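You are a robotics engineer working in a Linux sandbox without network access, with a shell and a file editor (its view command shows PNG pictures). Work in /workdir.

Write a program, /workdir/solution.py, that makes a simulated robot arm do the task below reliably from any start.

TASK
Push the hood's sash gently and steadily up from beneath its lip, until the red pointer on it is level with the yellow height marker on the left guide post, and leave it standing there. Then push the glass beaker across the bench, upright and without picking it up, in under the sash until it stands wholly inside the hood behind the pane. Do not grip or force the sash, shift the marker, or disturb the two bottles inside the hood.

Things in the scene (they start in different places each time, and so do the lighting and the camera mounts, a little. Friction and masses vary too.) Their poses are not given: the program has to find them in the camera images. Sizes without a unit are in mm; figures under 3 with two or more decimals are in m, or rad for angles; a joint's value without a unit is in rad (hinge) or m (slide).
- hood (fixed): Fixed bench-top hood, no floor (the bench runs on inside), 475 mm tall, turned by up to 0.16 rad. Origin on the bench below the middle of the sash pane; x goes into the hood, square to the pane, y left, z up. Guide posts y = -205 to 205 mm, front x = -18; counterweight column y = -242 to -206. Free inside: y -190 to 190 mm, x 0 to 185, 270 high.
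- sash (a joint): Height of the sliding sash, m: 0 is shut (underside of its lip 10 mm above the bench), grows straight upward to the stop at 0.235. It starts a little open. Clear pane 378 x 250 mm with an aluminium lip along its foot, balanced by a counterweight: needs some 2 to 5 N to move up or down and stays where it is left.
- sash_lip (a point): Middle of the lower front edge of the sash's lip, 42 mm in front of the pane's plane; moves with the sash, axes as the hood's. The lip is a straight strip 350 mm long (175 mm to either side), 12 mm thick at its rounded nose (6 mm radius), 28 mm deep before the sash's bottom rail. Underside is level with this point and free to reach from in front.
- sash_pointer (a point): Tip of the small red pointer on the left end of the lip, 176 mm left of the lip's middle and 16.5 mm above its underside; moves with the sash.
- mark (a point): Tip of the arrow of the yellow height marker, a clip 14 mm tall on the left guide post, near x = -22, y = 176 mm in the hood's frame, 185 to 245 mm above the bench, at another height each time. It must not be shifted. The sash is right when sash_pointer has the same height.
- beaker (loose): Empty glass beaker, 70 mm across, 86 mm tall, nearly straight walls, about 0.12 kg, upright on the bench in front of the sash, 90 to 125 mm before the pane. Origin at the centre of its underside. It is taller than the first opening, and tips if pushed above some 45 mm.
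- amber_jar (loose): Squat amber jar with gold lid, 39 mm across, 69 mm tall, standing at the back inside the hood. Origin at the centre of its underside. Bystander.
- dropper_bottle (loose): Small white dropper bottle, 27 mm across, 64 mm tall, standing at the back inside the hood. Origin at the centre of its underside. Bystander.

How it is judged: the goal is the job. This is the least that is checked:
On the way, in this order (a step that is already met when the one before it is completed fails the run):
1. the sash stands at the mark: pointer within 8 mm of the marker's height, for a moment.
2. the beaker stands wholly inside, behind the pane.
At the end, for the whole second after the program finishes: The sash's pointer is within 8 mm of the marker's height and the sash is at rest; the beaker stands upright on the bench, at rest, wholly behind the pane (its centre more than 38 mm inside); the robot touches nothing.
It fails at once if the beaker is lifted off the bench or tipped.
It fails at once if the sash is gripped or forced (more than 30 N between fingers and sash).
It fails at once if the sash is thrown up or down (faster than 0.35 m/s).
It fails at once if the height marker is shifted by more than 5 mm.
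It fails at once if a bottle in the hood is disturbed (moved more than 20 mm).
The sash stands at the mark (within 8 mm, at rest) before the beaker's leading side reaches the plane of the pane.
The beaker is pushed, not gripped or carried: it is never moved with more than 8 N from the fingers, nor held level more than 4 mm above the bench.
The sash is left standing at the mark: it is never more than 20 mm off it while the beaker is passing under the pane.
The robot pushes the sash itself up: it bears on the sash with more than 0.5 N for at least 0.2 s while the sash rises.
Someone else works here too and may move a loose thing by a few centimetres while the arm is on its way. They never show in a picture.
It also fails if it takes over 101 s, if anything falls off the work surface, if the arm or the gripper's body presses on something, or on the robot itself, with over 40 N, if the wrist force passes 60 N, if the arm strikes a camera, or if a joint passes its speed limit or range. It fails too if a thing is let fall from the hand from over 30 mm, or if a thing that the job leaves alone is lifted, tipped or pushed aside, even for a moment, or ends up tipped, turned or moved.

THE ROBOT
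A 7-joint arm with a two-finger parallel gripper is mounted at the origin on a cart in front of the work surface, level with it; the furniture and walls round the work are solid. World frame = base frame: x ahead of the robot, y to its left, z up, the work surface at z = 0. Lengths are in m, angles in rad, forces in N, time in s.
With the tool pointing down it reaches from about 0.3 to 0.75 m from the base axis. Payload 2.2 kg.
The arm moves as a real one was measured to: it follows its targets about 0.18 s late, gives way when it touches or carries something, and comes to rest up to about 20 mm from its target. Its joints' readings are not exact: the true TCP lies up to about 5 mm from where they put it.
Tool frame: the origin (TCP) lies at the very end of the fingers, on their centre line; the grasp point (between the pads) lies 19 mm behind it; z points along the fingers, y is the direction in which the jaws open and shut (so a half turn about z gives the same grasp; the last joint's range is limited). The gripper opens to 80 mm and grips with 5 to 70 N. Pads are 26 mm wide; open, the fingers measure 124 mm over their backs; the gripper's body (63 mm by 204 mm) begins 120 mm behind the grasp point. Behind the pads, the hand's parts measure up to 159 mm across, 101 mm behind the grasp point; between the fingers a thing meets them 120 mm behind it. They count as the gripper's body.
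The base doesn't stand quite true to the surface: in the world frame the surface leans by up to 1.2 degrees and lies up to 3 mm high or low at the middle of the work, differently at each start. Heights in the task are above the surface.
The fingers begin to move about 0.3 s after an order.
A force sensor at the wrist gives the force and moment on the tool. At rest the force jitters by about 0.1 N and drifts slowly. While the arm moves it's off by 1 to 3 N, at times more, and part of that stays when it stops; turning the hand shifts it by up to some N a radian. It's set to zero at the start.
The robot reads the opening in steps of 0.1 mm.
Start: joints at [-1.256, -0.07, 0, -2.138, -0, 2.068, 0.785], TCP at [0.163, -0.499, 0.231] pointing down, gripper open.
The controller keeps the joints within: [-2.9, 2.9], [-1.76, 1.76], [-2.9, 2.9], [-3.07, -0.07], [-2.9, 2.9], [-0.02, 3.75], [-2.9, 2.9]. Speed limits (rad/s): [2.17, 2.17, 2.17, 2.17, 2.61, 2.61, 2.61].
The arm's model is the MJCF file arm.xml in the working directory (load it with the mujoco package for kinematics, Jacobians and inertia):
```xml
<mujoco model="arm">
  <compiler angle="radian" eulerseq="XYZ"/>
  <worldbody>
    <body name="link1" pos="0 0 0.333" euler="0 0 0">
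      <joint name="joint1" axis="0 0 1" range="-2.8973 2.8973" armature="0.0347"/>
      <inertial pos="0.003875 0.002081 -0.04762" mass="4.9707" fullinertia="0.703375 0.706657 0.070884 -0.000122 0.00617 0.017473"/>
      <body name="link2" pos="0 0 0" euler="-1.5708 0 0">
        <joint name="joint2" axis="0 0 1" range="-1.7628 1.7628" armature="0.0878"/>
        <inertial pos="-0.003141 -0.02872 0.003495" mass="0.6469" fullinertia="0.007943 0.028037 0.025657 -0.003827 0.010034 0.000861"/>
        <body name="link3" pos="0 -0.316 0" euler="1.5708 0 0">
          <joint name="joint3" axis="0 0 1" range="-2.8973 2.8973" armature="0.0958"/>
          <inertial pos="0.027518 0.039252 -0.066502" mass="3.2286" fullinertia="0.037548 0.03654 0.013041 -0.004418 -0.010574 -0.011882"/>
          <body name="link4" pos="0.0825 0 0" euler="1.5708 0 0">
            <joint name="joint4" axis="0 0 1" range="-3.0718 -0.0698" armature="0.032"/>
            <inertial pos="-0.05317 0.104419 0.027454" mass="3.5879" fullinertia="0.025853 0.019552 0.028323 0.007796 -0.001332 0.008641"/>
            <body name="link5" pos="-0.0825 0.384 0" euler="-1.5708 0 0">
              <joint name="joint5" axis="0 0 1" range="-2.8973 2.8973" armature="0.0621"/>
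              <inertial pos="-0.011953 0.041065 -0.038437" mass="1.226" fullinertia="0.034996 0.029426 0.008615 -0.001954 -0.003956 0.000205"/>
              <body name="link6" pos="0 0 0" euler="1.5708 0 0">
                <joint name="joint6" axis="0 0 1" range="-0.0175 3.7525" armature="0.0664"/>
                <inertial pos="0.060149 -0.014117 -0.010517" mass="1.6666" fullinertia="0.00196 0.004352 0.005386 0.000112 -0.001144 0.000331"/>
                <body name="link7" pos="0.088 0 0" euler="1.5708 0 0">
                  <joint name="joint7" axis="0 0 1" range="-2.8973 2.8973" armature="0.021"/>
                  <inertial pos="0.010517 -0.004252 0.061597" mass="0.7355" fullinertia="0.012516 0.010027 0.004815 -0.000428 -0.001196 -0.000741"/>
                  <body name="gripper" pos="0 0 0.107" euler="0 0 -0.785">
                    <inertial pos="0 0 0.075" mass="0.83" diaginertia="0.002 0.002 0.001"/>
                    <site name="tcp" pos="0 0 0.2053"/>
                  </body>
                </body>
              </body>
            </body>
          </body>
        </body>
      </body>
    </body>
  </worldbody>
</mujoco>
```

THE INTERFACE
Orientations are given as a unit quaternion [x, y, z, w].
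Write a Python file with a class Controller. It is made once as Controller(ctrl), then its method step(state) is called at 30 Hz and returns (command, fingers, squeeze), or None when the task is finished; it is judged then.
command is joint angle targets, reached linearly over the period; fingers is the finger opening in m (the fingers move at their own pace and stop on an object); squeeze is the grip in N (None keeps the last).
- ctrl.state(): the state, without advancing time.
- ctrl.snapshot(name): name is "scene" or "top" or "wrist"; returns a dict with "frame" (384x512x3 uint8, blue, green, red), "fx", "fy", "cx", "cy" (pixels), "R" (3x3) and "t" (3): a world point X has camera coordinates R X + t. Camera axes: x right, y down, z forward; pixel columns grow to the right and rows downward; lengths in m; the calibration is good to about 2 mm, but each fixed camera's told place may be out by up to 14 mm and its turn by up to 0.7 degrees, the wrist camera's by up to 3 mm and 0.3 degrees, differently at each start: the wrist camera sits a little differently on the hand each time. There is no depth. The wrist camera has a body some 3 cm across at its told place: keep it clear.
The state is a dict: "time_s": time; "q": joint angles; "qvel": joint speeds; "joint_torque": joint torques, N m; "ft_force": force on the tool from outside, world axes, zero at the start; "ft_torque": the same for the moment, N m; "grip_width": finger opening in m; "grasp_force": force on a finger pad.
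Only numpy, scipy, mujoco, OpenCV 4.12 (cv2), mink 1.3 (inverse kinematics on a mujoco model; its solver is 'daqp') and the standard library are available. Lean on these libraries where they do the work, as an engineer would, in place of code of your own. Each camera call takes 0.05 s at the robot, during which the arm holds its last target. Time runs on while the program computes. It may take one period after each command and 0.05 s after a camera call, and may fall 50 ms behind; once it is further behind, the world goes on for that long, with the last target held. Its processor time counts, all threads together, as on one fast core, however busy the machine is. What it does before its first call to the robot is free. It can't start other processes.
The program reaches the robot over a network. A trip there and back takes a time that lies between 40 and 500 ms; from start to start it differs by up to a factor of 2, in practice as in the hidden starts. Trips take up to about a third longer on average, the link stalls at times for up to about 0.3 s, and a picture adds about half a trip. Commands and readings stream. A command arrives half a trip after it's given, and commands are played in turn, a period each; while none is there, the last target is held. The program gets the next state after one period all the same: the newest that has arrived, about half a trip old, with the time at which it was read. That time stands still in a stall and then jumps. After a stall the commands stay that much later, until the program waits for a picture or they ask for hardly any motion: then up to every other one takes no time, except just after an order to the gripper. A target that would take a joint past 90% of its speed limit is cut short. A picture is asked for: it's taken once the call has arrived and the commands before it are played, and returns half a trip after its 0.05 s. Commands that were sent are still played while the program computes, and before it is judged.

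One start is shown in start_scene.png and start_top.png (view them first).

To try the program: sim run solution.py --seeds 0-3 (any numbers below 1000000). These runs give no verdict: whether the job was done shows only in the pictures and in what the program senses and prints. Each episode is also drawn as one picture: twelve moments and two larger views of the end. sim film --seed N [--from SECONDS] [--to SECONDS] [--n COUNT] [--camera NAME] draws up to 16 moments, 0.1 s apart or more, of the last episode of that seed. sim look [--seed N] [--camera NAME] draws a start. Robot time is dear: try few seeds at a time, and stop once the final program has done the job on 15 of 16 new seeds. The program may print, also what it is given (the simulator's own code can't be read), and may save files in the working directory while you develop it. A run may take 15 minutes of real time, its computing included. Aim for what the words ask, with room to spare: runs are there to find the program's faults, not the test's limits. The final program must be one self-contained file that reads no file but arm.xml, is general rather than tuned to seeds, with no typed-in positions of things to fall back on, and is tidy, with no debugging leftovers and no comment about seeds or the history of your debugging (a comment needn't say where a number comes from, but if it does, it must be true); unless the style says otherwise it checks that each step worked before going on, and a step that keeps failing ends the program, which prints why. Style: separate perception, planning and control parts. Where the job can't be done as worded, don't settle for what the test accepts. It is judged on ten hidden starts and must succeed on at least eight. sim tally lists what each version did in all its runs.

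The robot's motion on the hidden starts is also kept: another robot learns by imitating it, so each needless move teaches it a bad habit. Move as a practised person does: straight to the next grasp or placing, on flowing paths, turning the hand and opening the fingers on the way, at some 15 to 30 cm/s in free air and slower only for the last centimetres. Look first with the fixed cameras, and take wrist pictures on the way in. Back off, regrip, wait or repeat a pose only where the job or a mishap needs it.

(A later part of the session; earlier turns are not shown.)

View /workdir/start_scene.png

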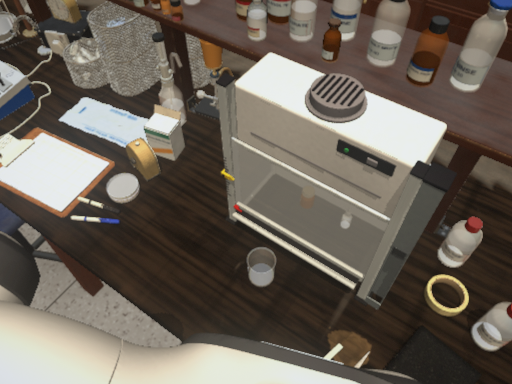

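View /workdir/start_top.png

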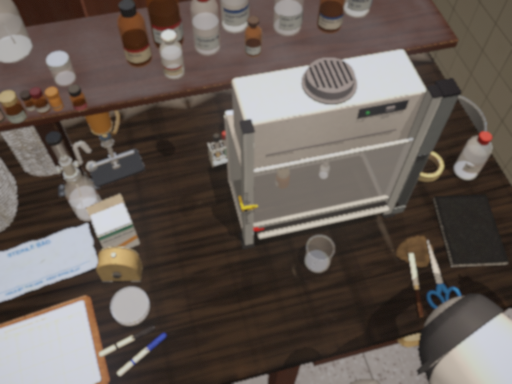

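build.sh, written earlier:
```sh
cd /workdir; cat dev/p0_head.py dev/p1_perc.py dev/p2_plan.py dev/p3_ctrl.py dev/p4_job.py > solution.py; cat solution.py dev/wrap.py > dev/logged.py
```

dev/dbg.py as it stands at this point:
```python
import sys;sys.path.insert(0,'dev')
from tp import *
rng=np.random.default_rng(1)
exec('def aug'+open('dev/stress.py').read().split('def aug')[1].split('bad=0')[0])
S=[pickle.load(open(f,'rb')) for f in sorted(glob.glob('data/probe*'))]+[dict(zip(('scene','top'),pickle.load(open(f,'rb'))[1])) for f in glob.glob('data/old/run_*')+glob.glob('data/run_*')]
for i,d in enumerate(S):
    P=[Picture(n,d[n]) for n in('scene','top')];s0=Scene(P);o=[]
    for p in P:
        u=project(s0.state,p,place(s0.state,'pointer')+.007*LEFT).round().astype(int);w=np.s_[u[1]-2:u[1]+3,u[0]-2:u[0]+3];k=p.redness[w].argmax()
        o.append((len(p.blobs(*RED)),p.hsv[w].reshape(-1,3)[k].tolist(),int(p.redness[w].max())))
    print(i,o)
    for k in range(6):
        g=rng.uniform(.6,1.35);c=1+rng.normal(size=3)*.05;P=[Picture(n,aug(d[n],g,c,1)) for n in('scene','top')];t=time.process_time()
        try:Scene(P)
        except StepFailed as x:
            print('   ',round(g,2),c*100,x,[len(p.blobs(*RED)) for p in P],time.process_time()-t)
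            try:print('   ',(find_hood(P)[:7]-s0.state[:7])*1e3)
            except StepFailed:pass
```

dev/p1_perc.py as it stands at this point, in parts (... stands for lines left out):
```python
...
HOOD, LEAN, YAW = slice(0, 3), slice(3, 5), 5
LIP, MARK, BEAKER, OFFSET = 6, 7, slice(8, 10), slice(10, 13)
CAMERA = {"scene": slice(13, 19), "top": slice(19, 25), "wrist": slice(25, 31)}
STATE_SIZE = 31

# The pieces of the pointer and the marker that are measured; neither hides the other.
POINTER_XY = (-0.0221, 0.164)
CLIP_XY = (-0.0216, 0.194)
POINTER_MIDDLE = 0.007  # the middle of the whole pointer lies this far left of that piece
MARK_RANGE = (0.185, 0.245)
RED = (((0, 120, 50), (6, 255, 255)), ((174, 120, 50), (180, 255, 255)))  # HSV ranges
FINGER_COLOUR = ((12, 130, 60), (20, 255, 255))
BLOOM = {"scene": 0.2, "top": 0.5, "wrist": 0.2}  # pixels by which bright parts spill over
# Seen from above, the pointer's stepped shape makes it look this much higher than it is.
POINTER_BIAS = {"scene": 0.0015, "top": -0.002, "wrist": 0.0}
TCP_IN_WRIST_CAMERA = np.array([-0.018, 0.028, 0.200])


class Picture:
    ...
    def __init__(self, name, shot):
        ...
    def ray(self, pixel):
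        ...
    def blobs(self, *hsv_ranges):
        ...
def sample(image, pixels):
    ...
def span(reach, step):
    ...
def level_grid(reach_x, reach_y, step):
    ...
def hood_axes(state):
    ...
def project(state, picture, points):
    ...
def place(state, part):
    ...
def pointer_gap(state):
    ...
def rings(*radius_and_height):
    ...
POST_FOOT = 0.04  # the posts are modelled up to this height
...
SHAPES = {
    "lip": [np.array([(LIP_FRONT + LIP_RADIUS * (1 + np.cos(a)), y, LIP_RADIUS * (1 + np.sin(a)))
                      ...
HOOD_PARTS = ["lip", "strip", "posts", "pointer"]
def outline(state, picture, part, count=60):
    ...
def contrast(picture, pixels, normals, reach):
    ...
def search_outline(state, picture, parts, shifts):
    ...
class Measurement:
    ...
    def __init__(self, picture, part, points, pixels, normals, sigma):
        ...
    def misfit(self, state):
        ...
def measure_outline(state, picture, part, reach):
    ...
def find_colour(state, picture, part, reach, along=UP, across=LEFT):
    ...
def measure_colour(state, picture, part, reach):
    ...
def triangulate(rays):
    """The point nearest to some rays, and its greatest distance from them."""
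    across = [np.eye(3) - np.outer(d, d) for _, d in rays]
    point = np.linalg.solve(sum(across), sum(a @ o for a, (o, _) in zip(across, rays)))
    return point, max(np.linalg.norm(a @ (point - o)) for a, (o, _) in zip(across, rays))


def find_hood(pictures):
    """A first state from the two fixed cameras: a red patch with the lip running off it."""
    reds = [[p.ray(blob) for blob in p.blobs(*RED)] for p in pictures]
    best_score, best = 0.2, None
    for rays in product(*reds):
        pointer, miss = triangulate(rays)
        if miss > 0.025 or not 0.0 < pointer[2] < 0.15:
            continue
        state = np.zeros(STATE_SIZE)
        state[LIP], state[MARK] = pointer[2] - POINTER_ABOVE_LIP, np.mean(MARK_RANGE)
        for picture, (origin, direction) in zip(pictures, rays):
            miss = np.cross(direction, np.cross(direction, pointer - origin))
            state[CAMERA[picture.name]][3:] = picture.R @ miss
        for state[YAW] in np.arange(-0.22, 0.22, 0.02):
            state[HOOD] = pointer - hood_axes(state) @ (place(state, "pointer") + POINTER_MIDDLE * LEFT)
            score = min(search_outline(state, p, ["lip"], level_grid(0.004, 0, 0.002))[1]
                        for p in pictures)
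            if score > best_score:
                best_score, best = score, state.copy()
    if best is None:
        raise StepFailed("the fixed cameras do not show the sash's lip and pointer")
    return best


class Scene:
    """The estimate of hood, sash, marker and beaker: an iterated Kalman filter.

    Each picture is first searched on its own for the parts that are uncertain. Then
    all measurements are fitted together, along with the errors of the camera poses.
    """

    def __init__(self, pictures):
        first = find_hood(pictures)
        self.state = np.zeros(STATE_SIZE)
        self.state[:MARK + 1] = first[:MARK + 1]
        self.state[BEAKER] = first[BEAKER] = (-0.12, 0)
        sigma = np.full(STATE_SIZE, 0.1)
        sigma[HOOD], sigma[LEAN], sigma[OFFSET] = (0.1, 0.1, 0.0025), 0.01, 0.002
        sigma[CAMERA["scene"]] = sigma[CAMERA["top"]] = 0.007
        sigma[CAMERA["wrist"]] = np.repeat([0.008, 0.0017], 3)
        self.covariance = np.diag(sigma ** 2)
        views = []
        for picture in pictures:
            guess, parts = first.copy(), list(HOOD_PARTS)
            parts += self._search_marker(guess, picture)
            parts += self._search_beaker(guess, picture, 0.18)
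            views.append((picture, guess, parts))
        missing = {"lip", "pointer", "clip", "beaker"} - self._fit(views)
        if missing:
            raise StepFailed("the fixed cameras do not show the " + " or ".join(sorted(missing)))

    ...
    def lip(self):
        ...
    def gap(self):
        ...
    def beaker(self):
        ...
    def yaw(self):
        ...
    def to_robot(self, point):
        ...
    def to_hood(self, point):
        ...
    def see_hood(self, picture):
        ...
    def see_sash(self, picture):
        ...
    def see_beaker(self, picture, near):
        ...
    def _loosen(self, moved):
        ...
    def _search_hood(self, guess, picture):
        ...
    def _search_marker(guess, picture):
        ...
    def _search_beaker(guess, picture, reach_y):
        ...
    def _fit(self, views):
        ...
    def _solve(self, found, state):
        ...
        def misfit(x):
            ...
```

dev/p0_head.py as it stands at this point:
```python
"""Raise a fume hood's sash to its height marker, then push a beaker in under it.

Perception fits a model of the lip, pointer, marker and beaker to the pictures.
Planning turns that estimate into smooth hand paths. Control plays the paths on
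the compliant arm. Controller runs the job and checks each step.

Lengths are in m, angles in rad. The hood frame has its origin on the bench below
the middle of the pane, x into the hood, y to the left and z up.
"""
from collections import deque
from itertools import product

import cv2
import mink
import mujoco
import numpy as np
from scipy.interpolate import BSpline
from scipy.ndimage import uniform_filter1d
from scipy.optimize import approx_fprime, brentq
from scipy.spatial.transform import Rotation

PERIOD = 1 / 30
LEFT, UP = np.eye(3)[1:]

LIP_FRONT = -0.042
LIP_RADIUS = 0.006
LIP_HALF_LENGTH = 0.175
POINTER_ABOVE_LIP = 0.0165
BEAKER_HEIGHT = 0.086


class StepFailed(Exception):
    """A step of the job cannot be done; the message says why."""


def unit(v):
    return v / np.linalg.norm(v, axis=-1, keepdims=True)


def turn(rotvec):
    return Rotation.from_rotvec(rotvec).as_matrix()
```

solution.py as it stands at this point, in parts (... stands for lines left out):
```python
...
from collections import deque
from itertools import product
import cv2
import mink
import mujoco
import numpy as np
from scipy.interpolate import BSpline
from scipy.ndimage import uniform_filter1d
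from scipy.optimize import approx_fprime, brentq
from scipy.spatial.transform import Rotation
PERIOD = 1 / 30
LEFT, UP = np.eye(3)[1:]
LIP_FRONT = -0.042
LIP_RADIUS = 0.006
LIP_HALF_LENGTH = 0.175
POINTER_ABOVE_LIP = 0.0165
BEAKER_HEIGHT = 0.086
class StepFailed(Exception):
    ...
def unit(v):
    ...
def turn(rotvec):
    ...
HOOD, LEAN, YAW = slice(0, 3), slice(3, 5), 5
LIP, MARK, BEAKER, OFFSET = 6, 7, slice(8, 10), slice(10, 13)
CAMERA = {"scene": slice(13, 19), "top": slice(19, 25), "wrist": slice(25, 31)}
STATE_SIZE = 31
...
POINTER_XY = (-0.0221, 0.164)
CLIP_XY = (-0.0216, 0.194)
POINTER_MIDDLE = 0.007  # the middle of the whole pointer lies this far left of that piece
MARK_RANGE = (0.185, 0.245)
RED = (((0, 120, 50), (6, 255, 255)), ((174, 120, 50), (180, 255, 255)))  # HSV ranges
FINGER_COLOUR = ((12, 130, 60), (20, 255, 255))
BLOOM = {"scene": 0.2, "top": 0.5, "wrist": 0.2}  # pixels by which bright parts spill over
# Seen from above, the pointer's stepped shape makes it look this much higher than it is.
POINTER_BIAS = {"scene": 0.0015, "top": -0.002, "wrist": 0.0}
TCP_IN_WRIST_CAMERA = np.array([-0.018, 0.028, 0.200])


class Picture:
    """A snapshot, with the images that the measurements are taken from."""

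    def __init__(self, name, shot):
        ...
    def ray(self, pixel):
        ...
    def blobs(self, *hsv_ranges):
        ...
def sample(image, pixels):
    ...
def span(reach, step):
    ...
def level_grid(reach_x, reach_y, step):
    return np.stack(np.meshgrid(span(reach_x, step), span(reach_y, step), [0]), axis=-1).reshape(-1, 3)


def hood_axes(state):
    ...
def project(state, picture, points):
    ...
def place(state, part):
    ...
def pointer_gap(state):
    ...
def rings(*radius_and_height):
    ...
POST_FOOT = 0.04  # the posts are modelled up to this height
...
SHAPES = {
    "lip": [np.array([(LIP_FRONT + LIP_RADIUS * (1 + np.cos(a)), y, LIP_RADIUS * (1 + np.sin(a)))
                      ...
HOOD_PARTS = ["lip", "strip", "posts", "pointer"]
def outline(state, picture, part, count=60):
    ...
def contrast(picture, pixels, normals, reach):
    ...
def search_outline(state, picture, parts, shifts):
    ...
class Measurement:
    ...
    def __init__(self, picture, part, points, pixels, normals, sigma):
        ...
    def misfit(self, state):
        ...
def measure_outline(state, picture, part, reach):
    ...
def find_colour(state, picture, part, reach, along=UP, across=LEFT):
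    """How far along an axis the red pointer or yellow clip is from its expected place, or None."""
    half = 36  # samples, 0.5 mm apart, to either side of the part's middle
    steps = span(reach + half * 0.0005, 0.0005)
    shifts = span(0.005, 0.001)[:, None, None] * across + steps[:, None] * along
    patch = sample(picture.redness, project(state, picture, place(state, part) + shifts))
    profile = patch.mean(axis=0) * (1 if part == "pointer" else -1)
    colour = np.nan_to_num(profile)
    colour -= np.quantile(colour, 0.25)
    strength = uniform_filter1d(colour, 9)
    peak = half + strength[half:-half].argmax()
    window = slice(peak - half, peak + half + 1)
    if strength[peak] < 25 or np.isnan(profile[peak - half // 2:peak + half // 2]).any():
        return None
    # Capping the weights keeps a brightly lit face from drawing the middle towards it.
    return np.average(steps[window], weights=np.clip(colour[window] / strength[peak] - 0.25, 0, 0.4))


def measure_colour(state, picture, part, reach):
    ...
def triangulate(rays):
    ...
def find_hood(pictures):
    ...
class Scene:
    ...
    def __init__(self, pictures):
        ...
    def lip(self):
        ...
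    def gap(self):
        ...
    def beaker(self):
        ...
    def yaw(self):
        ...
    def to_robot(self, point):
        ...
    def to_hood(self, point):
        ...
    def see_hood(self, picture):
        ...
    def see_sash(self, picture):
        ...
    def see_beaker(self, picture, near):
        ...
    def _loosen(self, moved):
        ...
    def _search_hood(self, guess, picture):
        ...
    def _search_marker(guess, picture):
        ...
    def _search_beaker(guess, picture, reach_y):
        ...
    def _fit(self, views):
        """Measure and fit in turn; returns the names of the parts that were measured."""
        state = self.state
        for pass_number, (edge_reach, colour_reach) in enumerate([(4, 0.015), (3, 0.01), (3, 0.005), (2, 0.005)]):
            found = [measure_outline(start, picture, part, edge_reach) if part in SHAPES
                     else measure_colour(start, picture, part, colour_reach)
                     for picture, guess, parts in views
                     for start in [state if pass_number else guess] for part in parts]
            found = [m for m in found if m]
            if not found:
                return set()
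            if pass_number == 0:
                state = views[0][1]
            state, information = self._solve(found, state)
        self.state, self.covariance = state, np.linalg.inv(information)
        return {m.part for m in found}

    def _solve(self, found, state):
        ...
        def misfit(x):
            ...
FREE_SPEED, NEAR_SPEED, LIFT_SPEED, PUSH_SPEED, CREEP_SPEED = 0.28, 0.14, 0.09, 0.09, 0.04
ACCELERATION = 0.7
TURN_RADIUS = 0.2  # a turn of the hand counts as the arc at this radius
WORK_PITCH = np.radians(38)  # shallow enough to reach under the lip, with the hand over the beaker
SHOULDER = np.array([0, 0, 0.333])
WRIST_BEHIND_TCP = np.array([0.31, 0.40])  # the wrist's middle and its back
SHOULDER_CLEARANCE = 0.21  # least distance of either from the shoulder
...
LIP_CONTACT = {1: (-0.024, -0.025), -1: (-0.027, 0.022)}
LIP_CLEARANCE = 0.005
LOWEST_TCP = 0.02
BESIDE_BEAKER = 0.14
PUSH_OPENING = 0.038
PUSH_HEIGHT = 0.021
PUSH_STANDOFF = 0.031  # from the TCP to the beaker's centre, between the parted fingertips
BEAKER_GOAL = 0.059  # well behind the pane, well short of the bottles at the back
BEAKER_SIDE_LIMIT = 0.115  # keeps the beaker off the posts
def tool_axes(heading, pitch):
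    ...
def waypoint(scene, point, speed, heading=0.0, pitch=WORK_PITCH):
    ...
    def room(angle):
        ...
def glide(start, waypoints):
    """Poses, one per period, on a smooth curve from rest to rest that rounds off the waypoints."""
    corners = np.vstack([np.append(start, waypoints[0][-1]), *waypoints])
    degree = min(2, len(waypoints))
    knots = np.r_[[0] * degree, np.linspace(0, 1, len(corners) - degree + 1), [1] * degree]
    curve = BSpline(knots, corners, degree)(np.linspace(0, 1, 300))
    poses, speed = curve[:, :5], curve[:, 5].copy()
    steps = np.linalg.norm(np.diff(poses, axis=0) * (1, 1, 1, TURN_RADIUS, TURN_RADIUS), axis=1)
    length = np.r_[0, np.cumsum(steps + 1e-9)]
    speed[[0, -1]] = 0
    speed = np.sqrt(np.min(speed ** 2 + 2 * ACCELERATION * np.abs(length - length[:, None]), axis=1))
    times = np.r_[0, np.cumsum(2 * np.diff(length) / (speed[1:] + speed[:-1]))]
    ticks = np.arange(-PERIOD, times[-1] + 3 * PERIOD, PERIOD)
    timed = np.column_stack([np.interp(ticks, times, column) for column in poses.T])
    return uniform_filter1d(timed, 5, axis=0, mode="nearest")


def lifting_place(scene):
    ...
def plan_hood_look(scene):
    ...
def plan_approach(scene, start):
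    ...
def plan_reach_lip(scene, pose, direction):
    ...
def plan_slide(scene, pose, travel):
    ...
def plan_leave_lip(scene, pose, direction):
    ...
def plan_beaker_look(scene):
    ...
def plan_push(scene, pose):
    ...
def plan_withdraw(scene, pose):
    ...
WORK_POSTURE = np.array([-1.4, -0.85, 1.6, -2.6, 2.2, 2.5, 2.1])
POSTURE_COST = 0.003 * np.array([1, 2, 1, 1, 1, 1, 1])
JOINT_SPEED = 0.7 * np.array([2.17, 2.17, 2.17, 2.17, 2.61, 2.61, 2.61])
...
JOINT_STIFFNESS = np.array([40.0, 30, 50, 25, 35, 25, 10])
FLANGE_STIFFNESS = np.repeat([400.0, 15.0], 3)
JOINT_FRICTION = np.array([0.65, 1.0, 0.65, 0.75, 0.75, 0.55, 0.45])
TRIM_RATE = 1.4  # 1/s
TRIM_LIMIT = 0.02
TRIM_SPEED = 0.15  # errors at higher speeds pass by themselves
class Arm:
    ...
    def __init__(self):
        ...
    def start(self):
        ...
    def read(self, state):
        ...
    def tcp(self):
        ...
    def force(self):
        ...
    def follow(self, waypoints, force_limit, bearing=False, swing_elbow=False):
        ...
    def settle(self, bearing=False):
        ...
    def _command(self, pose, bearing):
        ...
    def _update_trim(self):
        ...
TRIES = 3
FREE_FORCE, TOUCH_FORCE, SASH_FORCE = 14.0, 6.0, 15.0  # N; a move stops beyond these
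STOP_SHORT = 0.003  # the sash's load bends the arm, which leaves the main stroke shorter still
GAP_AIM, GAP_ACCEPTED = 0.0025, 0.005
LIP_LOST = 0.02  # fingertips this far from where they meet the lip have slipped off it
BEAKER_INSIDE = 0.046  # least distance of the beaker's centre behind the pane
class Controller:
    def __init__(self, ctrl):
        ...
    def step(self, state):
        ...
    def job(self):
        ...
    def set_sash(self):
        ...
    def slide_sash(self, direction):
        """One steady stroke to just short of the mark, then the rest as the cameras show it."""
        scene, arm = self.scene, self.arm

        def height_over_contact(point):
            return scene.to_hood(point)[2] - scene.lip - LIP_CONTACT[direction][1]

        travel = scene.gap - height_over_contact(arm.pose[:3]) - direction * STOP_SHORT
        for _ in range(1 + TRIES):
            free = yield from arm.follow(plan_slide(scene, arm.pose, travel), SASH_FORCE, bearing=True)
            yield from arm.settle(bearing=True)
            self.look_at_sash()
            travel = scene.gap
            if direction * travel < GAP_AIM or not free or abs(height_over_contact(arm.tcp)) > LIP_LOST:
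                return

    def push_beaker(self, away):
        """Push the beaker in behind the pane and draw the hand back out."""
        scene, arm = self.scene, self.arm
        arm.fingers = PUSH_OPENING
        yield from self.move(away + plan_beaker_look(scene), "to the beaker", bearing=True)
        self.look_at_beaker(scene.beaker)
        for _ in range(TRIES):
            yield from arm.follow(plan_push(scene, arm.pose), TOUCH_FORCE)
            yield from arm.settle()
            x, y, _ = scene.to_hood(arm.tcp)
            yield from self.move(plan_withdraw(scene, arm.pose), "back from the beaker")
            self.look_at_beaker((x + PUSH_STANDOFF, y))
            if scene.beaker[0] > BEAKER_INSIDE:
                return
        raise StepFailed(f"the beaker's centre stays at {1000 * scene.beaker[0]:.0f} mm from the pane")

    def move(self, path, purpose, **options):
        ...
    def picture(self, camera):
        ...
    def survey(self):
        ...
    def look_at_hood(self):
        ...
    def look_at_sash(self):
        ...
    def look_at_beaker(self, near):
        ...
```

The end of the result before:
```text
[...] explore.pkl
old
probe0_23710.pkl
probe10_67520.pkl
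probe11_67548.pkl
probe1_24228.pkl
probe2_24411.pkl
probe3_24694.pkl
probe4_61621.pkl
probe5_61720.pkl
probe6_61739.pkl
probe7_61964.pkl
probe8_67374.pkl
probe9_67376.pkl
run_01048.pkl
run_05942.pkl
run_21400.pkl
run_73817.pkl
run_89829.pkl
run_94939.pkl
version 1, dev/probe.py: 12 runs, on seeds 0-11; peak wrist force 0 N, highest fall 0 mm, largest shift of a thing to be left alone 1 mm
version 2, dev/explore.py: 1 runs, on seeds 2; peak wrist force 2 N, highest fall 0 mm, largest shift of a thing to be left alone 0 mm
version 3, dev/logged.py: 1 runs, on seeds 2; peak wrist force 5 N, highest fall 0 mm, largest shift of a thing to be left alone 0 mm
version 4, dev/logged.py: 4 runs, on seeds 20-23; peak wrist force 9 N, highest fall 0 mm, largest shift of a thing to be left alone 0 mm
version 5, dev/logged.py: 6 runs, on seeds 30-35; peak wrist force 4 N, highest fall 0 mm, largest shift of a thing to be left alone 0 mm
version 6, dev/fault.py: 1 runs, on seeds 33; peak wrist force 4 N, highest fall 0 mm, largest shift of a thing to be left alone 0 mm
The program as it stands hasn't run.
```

```bash
cd /workdir && cat dev/tp.py | head -20; cat > dev/dbg2.py <<'E'
import sys;sys.path.insert(0,'dev')
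from tp import *
rng=np.random.default_rng(1)
exec('def aug'+open('dev/stress.py').read().split('def aug')[1].split('bad=0')[0])
d=pickle.load(open('data/probe1_24228.pkl','rb'))
P=[Picture(n,d[n]) for n in('scene','top')];s0=Scene(P);print((s0.state*1e3).round())
f=find_hood(P);print((f*1e3).round())
for p in P: print(p.name,project(s0.state,p,place(s0.state,'pointer')+.007*LEFT),project(f,p,place(f,'pointer')+.007*LEFT))
n=0
for k in range(60):
    g=rng.uniform(.6,1.35);c=1+rng.normal(size=3)*.05;P=[Picture(n_,aug(d[n_],g,c,1)) for n_ in('scene','top')]
    try:
        s=Scene(P);e=(s.state-s0.state)[:10]*1e3
        if abs(s.gap-s0.gap)>.004:print('gap',e)
    except StepFailed as x:
        f=find_hood(P);print(k,round(g,2),x,((f-s0.state)[:7]*1e3).round(),[project(f,p,place(f,'pointer')+.007*LEFT).round() for p in P],[len(p.blobs(*RED)) for p in P])
E
python3 dev/dbg2.py
```

```text
import pickle,glob,time
exec(open('dev/p0_head.py').read()+open('dev/p1_perc.py').read())
np.set_printoptions(precision=1,suppress=True,linewidth=190)
def show(s):
    x=s.state*1e3;sd=np.sqrt(np.diag(s.covariance))*1e3
    return f"hood {s.to_robot(np.zeros(3))*1e3} lean {x[LEAN]} yaw {x[YAW]:.0f} lip {x[LIP]:.1f} mark {x[MARK]:.1f} gap {s.gap*1e3:.1f} beaker {x[BEAKER]} | lipw {s.to_robot(np.array([-.042,0,s.lip]))*1e3} bw {s.to_robot(np.r_[s.beaker,0])*1e3} sd {sd[[0,1,2,6,7]]}"
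def draw(s,name,shot,sc=3,box=None):
    p=Picture(name,shot);im=cv2.resize(shot['frame'],None,fx=sc,fy=sc,interpolation=cv2.INTER_CUBIC)
    def pt(u,c):
        if np.abs(u).max()<2000:cv2.circle(im,tuple(int(v) for v in np.round((u+.5)*sc-.5)),1,c,-1)
    for part in SHAPES:
        P,n=outline(s.state,p,part)
        for u in project(s.state,p,P+place(s.state,part)):pt(u,(0,255,0))
        m=measure_outline(s.state,p,part,2)
        if m:
            for u in m.pixels:pt(u,(255,0,255))
    for part in('pointer','clip'):pt(project(s.state,p,place(s.state,part)),(255,0,0))
    if name=='wrist':return im[::-1,::-1]
    c=project(s.state,p,np.array([-.05,0.02,.08])).astype(int);return im[(c[1]-70)*sc:(c[1]+70)*sc,(c[0]-100)*sc:(c[0]+100)*sc]
def grid(ims,n):
[ 587.  -37.    1.    5.   -3. -138.   69.  232. -118.  -89.    0.    0.    0.    1.   -2.   -1.   -3.    1.   -1.    8.   -0.    1.    0.   -7.   -7.    0.    0.    0.    0.    0.    0.]
[ 585.  -43.    0.    0.    0. -140.   89.  215.    0.    0.    0.    0.    0.    0.    0.    0.   -5.    8.   -0.    0.    0.    0.   -3.   -9.    0.    0.    0.    0.    0.    0.    0.]
scene [215.5 183. ] [216.  183.4]
top [232.7 217.6] [233.5 217.8]
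4 0.82 the fixed cameras do not show the pointer [-13.  -7.  -1.  -5.   3.  -2.  41.] [array([216., 183.]), array([233., 218.])] [7, 24]
8 1.33 the fixed cameras do not show the pointer [-15.  -9.  -1.  -5.   3.  -2.  38.] [array([216., 183.]), array([233., 218.])] [2, 11]
13 0.67 the fixed cameras do not show the pointer [-14. -15.  -1.  -5.   3.  -2.  34.] [array([216., 183.]), array([234., 218.])] [13, 27]
16 0.96 the fixed cameras do not show the pointer [-20. -12.  -1.  -5.   3.  -2.  33.] [array([216., 183.]), array([233., 218.])] [2, 8]
18 1.07 the fixed cameras do not show the pointer [-10. -11.  -1.  -5.   3.  -2.  30.] [array([216., 183.]), array([233., 218.])] [2, 9]
27 0.82 the fixed cameras do not show the pointer [-14. -13.  -1.  -5.   3. -22.  22.] [array([216., 183.]), array([234., 218.])] [2, 7]
33 0.62 the fixed cameras do not show the pointer [-6. -9. -1. -5.  3. -2. 30.] [array([216., 183.]), array([233., 218.])] [3, 8]
50 0.6 the fixed cameras do not show the pointer [-0. -8. -1. -5.  3. -2. 31.] [array([216., 183.]), array([233., 218.])] [3, 5]
57 0.87 the fixed cameras do not show the pointer [-7. -4. -1. -5.  3. -2. 36.] [array([216., 183.]), array([234., 218.])] [4, 10]
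```

```bash
cd /workdir && python3 - <<'E'
s=open('dev/p1_perc.py').read()
a=s.index('def find_hood(pictures):');b=s.index('class Scene:')
s=s[:a]+'''def state_from_pointer(ray, height, yaw):
    """The state of a level hood whose pointer lies on a line of sight, at a given height."""
    origin, direction = ray
    state = np.zeros(STATE_SIZE)
    state[YAW], state[LIP], state[MARK] = yaw, height - POINTER_ABOVE_LIP, np.mean(MARK_RANGE)
    pointer = origin + direction * (height - origin[2]) / direction[2]
    state[HOOD] = pointer - hood_axes(state) @ (place(state, "pointer") + POINTER_MIDDLE * LEFT)
    return state


def find_hood(pictures):
    """A first state for each fixed camera, from a red patch with the lip running off it."""
    def fit(picture, parts, state):
        return search_outline(state, picture, parts, level_grid(0.004, 0, 0.002))[1]

    best_score, best = 0.2, None
    for rays in product(*([p.ray(blob) for blob in p.blobs(*RED)] for p in pictures)):
        (_, _, height), miss = triangulate(rays)
        if miss > 0.025 or not -0.02 < height < 0.17:
            continue
        for yaw in span(0.2, 0.02):
            score = min(fit(picture, ["lip"], state_from_pointer(ray, height, yaw))
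                        for picture, ray in zip(pictures, rays))
            if score > best_score:
                best_score, best = score, (rays, yaw)
    if best is None:
        raise StepFailed("the fixed cameras do not show the sash's lip and pointer")

    # The two lines of sight give the height only roughly; the feet of the posts settle it.
    rays, yaw = best
    return [max((state_from_pointer(ray, height, yaw) for height in np.arange(0.026, 0.12, 0.002)),
                key=partial(fit, picture, ["lip", "posts"]))
            for picture, ray in zip(pictures, rays)]


'''+s[b:]
s=s.replace('''        first = find_hood(pictures)
        self.state = np.zeros(STATE_SIZE)
        self.state[:MARK + 1] = first[:MARK + 1]
        self.state[BEAKER] = first[BEAKER] = (-0.12, 0)
        sigma''','''        views = []
        for picture, guess in zip(pictures, find_hood(pictures)):
            guess[BEAKER] = BEAKER_SEARCH_MIDDLE
            parts = self._search_marker(guess, picture) + self._search_beaker(guess, picture, 0.18)
            views.append((picture, guess, HOOD_PARTS + parts))
        self.state = np.mean([guess for _, guess, _ in views], axis=0)
        self.state[HOOD][2] = 0
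        sigma''')
s=s.replace('''        views = []
        for picture in pictures:
            guess, parts = first.copy(), list(HOOD_PARTS)
            parts += self._search_marker(guess, picture)
            parts += self._search_beaker(guess, picture, 0.18)
            views.append((picture, guess, parts))
        missing''','''        missing''')
s=s.replace("        self.state[HOOD][2] = 0\n","")
s=s.replace('MARK_RANGE = (0.185, 0.245)\n','MARK_RANGE = (0.185, 0.245)\nBEAKER_SEARCH_MIDDLE = (-0.12, 0)  # the middle of the strip of bench that is searched\n')
s=s.replace('RED = (((0, 120, 50), (6, 255, 255)), ((174, 120, 50), (180, 255, 255)))','RED = (((0, 140, 45), (6, 255, 255)), ((174, 140, 45), (180, 255, 255)))')
open('dev/p1_perc.py','w').write(s)
s=open('dev/p0_head.py').read()
s=s.replace('from itertools','from functools import partial\nfrom itertools')
open('dev/p0_head.py','w').write(s)
E
cat > dev/dbg.py <<'E'
import sys;sys.path.insert(0,'dev')
from tp import *
rng=np.random.default_rng(1)
exec('def aug'+open('dev/stress.py').read().split('def aug')[1].split('bad=0')[0])
S=[pickle.load(open(f,'rb')) for f in sorted(glob.glob('data/probe*'))]+[dict(zip(('scene','top'),pickle.load(open(f,'rb'))[1])) for f in glob.glob('data/old/run_*')+glob.glob('data/run_*')]
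for i,d in enumerate(S):
    P=[Picture(n,d[n]) for n in('scene','top')];t=time.process_time();s0=Scene(P);t=time.process_time()-t
    F=find_hood(P);E=[];T=[]
    for k in range(14):
        g=rng.uniform(.6,1.35);c=1+rng.normal(size=3)*.05;P=[Picture(n,aug(d[n],g,c,1)) for n in('scene','top')];t1=time.process_time()
        try:s=Scene(P);E.append(np.r_[s.gap-s0.gap,s.lip-s0.lip,s.beaker-s0.beaker,s.yaw-s0.yaw]*1e3)
        except StepFailed as x:
            print('   ',round(g,2),c*100,x,[len(p.blobs(*RED)) for p in P])
        T.append(time.process_time()-t1)
    print(i,'lip %.1f'%(s0.lip*1e3),np.array([f[LIP] for f in F])*1e3,'gap %.1f'%(s0.gap*1e3),s0.beaker*1e3,'t %.2f %.2f'%(t,max(T)),np.abs(E).max(0))
E
python3 dev/dbg.py
```

```text
0 lip 58.0 [59.5 65.5] gap 138.2 [-95.6 -18.2] t 0.22 0.50 [0.9 0.4 0.4 0.3 2.5]
1 lip 53.2 [51.5 57.5] gap 166.7 [-123.1  -73.3] t 0.21 0.89 [1.3 0.4 0.4 0.3 6.9]
2 lip 70.7 [77.5 79.5] gap 153.6 [-94.7  84.3] t 0.19 0.62 [0.6 0.7 0.4 0.4 5.2]
3 lip 69.1 [67.5 73.5] gap 146.0 [-117.9  -89.5] t 0.19 0.58 [0.8 0.4 0.4 0.3 2.9]
4 lip 51.3 [49.5 55.5] gap 140.2 [-109.9  -67.9] t 0.19 0.68 [1.1 0.6 0.4 0.4 4.9]
5 lip 75.0 [79.5 81.5] gap 152.2 [-103.4   45.9] t 0.19 0.23 [1.1 0.5 0.4 0.5 4.8]
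6 lip 53.1 [53.5 57.5] gap 142.2 [-111.   -91.2] t 0.19 0.56 [1.1 0.6 0.7 0.6 6.5]
7 lip 79.6 [85.5 85.5] gap 129.6 [-101.4  -34. ] t 0.18 0.34 [0.8 0.6 0.4 0.4 3. ]
8 lip 68.3 [71.5 77.5] gap 124.5 [-96.9 -63.9] t 0.19 0.30 [1.1 0.7 0.4 0.4 2.9]
9 lip 58.2 [59.5 61.5] gap 160.9 [-126.2   62.5] t 0.20 0.60 [1.1 0.7 0.5 0.3 4.7]
10 lip 76.4 [73.5 81.5] gap 120.2 [-109.8  -25.6] t 0.20 0.74 [0.7 0.6 0.4 0.4 4.9]
11 lip 67.6 [71.5 71.5] gap 114.2 [-100.    68.2] t 0.21 0.32 [1.1 0.7 0.5 0.2 5.1]
12 lip 66.6 [69.5 73.5] gap 149.1 [-119.1  -55.7] t 0.19 0.58 [1.3 0.6 0.4 0.4 4.3]
13 lip 59.3 [63.5 61.5] gap 109.8 [-123.8   98.2] t 0.20 0.51 [0.7 0.5 0.4 0.4 4. ]
14 lip 68.2 [77.5 75.5] gap 162.8 [-110.9  -77. ] t 0.21 0.29 [0.7 0.5 0.6 0.5 3.9]
15 lip 64.2 [61.5 69.5] gap 168.4 [-95.5  67.3] t 0.22 0.39 [0.8 0.9 0.4 0.1 4. ]
16 lip 69.1 [67.5 73.5] gap 146.0 [-117.9  -89.5] t 0.21 0.81 [1.6 0.4 0.3 0.8 3.8]
17 lip 68.0 [67.5 73.5] gap 124.9 [-98.5   8.9] t 0.23 0.44 [0.6 0.3 0.3 0.2 4.3]
18 lip 66.6 [71.5 73.5] gap 99.5 [-124.7  -63.9] t 0.21 0.40 [1.4 0.3 0.3 0.3 3.9]
19 lip 62.4 [65.5 67.5] gap 152.3 [-95.4  79.6] t 0.22 0.31 [1.7 0.6 0.3 0.4 2.4]
20 lip 69.2 [71.5 71.5] gap 146.3 [-114.8  -76.9] t 0.21 0.28 [1.6 0.4 0.3 0.3 3.9]
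21 lip 71.2 [67.5 75.5] gap 156.5 [-91.5  34.5] t 0.22 0.37 [1.3 0.5 0.4 0.3 3. ]
22 lip 53.6 [53.5 59.5] gap 117.0 [-109.3   81. ] t 0.24 0.58 [1.1 0.4 0.3 0.3 5.6]
```

```bash
cd /workdir && sh dev/build.sh && python3 dev/stress.py; awk 'length>100{print FILENAME": "FNR": "length}' dev/p[0-4]*.py; python3 -m pyflakes solution.py 2>&1 | head
```

```text
survey max [1.1 0.8 0.6 0.6 7.2]
wrist max [0.8 0.8 0.4 1.5 1.4 0.9 0.4 0.4]
dev/p1_perc.py: 69: 103
dev/p1_perc.py: 214: 101
dev/p1_perc.py: 388: 114
dev/p2_plan.py: 57: 101
dev/p4_job.py: 64: 103
dev/p4_job.py: 68: 104
dev/p4_job.py: 85: 103
```

```bash
cd /workdir && python3 - <<'E'
def rep(f,*pairs):
    s=open(f).read()
    for a,b in pairs:
        assert s.count(a)==1,a
        s=s.replace(a,b)
    open(f,'w').write(s)
rep('dev/p1_perc.py',
('''    return np.stack(np.meshgrid(span(reach_x, step), span(reach_y, step), [0]), axis=-1).reshape(-1, 3)
''','''    grid = np.meshgrid(span(reach_x, step), span(reach_y, step), [0])
    return np.stack(grid, axis=-1).reshape(-1, 3)
'''),
('''    return np.average(steps[window], weights=np.clip(colour[window] / strength[peak] - 0.25, 0, 0.4))
''','''    weights = np.clip(colour[window] / strength[peak] - 0.25, 0, 0.4)
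    return np.average(steps[window], weights=weights)
'''),
('''        for pass_number, (edge_reach, colour_reach) in enumerate([(4, 0.015), (3, 0.01), (3, 0.005), (2, 0.005)]):
''','''        for pass_number, (edge_reach, colour_reach) in enumerate(FIT_REACHES):
'''),
('''TCP_IN_WRIST_CAMERA =''','''FIT_REACHES = ((4, 0.015), (3, 0.01), (3, 0.005), (2, 0.005))  # per pass: edges px, colours m
TCP_IN_WRIST_CAMERA ='''),
("# Seen from above, the pointer's stepped shape makes it look this much higher than it is.","# How much higher than its tip the pointer's red patch looks from each camera."))
rep('dev/p2_plan.py',
('''    speed = np.sqrt(np.min(speed ** 2 + 2 * ACCELERATION * np.abs(length - length[:, None]), axis=1))
''','''    apart = np.abs(length - length[:, None])
    speed = np.sqrt(np.min(speed ** 2 + 2 * ACCELERATION * apart, axis=1))
'''))
rep('dev/p4_job.py',
('''            free = yield from arm.follow(plan_slide(scene, arm.pose, travel), SASH_FORCE, bearing=True)
''','''            stroke = plan_slide(scene, arm.pose, travel)
            free = yield from arm.follow(stroke, SASH_FORCE, bearing=True)
'''),
('''            if direction * travel < GAP_AIM or not free or abs(height_over_contact(arm.tcp)) > LIP_LOST:
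''','''            on_lip = abs(height_over_contact(arm.tcp)) <= LIP_LOST
            if direction * travel < GAP_AIM or not (free and on_lip):
'''),
('''        raise StepFailed(f"the beaker's centre stays at {1000 * scene.beaker[0]:.0f} mm from the pane")
''','''        raise StepFailed(f"the beaker's centre gets only {1000 * scene.beaker[0]:.0f} mm inside")
'''))
E
sh dev/build.sh; awk 'length>100{print FILENAME": "FNR": "length}' solution.py
python3 - <<'E'
import re,ast
s=open('/workdir/solution.py').read()
names=set(n.id for n in ast.walk(ast.parse(s)) if isinstance(n,ast.Name))|set(n.name for n in ast.walk(ast.parse(s)) if isinstance(n,(ast.FunctionDef,ast.ClassDef,ast.alias)))
print([n for n in names if len(re.findall(r'\b'+re.escape(n)+r'\b',s))<2]);print(len(s.splitlines()))
E
time sim run solution.py --seeds 100-103
```

```text
['numpy', 'list', 'Exception', 'reversed', 'set', 'next', 'sorted']
849
seed 100: ran (17.52 s, 0.16 s of it while the program computed)
  peaks (forces smoothed over 0.04 s; joint_speed as a share of its limit): {'wrist_N': 3.4, 'joint_speed': 0.56}
  printed:
    Done: pointer 0.9 mm off the mark, beaker 66 mm behind the pane.
seed 101: ran (19.64 s, 0.17 s of it while the program computed)
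  peaks (forces smoothed over 0.04 s; joint_speed as a share of its limit): {'wrist_N': 3.16, 'joint_speed': 0.55}
  printed:
    Done: pointer 1.2 mm off the mark, beaker 56 mm behind the pane.
seed 102: ran (18.27 s, 0.21 s of it while the program computed)
  peaks (forces smoothed over 0.04 s; joint_speed as a share of its limit): {'wrist_N': 3.68, 'joint_speed': 0.63}
  printed:
    Done: pointer 1.9 mm off the mark, beaker 61 mm behind the pane.
seed 103: ran (17.55 s, 0.16 s of it while the program computed)
  peaks (forces smoothed over 0.04 s; joint_speed as a share of its limit): {'wrist_N': 3.78, 'joint_speed': 0.66}
  printed:
    Done: pointer 3.4 mm off the mark, beaker 56 mm behind the pane.
seed 100 drawn, picture: /workdir/pics/film_29_100.png
seed 101 drawn, picture: /workdir/pics/film_29_101.png
seed 102 drawn, picture: /workdir/pics/film_29_102.png
seed 103 drawn, picture: /workdir/pics/film_29_103.png
4 run

real	0m36.463s
user	0m0.028s
sys	0m0.008s
```

View /workdir/pics/film_29_103.png

```bash
cd /workdir && cat dev/ends.py; python3 dev/ends.py pics/film_29_10[0-3].png; sim tally | tail -2
```

View /workdir/pics/a.png

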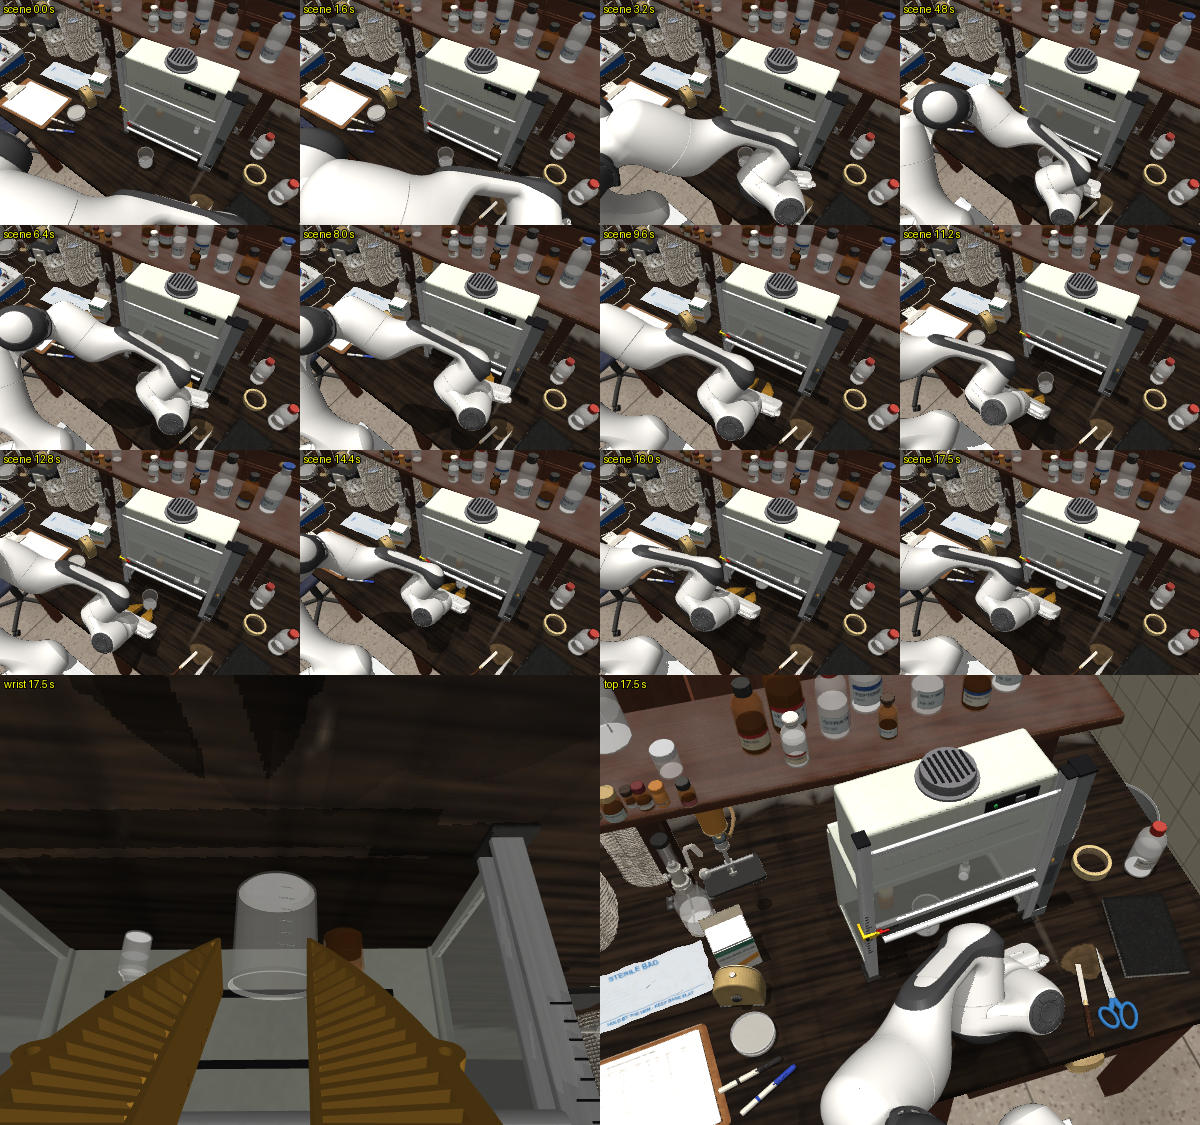

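```text
import sys,cv2,numpy as np
ims=[]
for f in sys.argv[1:]:
    a=cv2.imread(f);h=a.shape[0];big=a[675:];s=cv2.resize(a[:225,:300],(600,450))
    im=np.hstack([s,big[::-1,599::-1],big[:,600:]]);cv2.putText(im,f[5:],(10,440),0,.8,(0,255,0),2);ims.append(im)
cv2.imwrite('pics/a.png',np.vstack(ims))
version 6, dev/fault.py: 1 runs, on seeds 33; peak wrist force 4 N, highest fall 0 mm, largest shift of a thing to be left alone 0 mm
version 7, solution.py as it stands: 4 runs, on seeds 100-103; peak wrist force 4 N, highest fall 0 mm, largest shift of a thing to be left alone 0 mm
```

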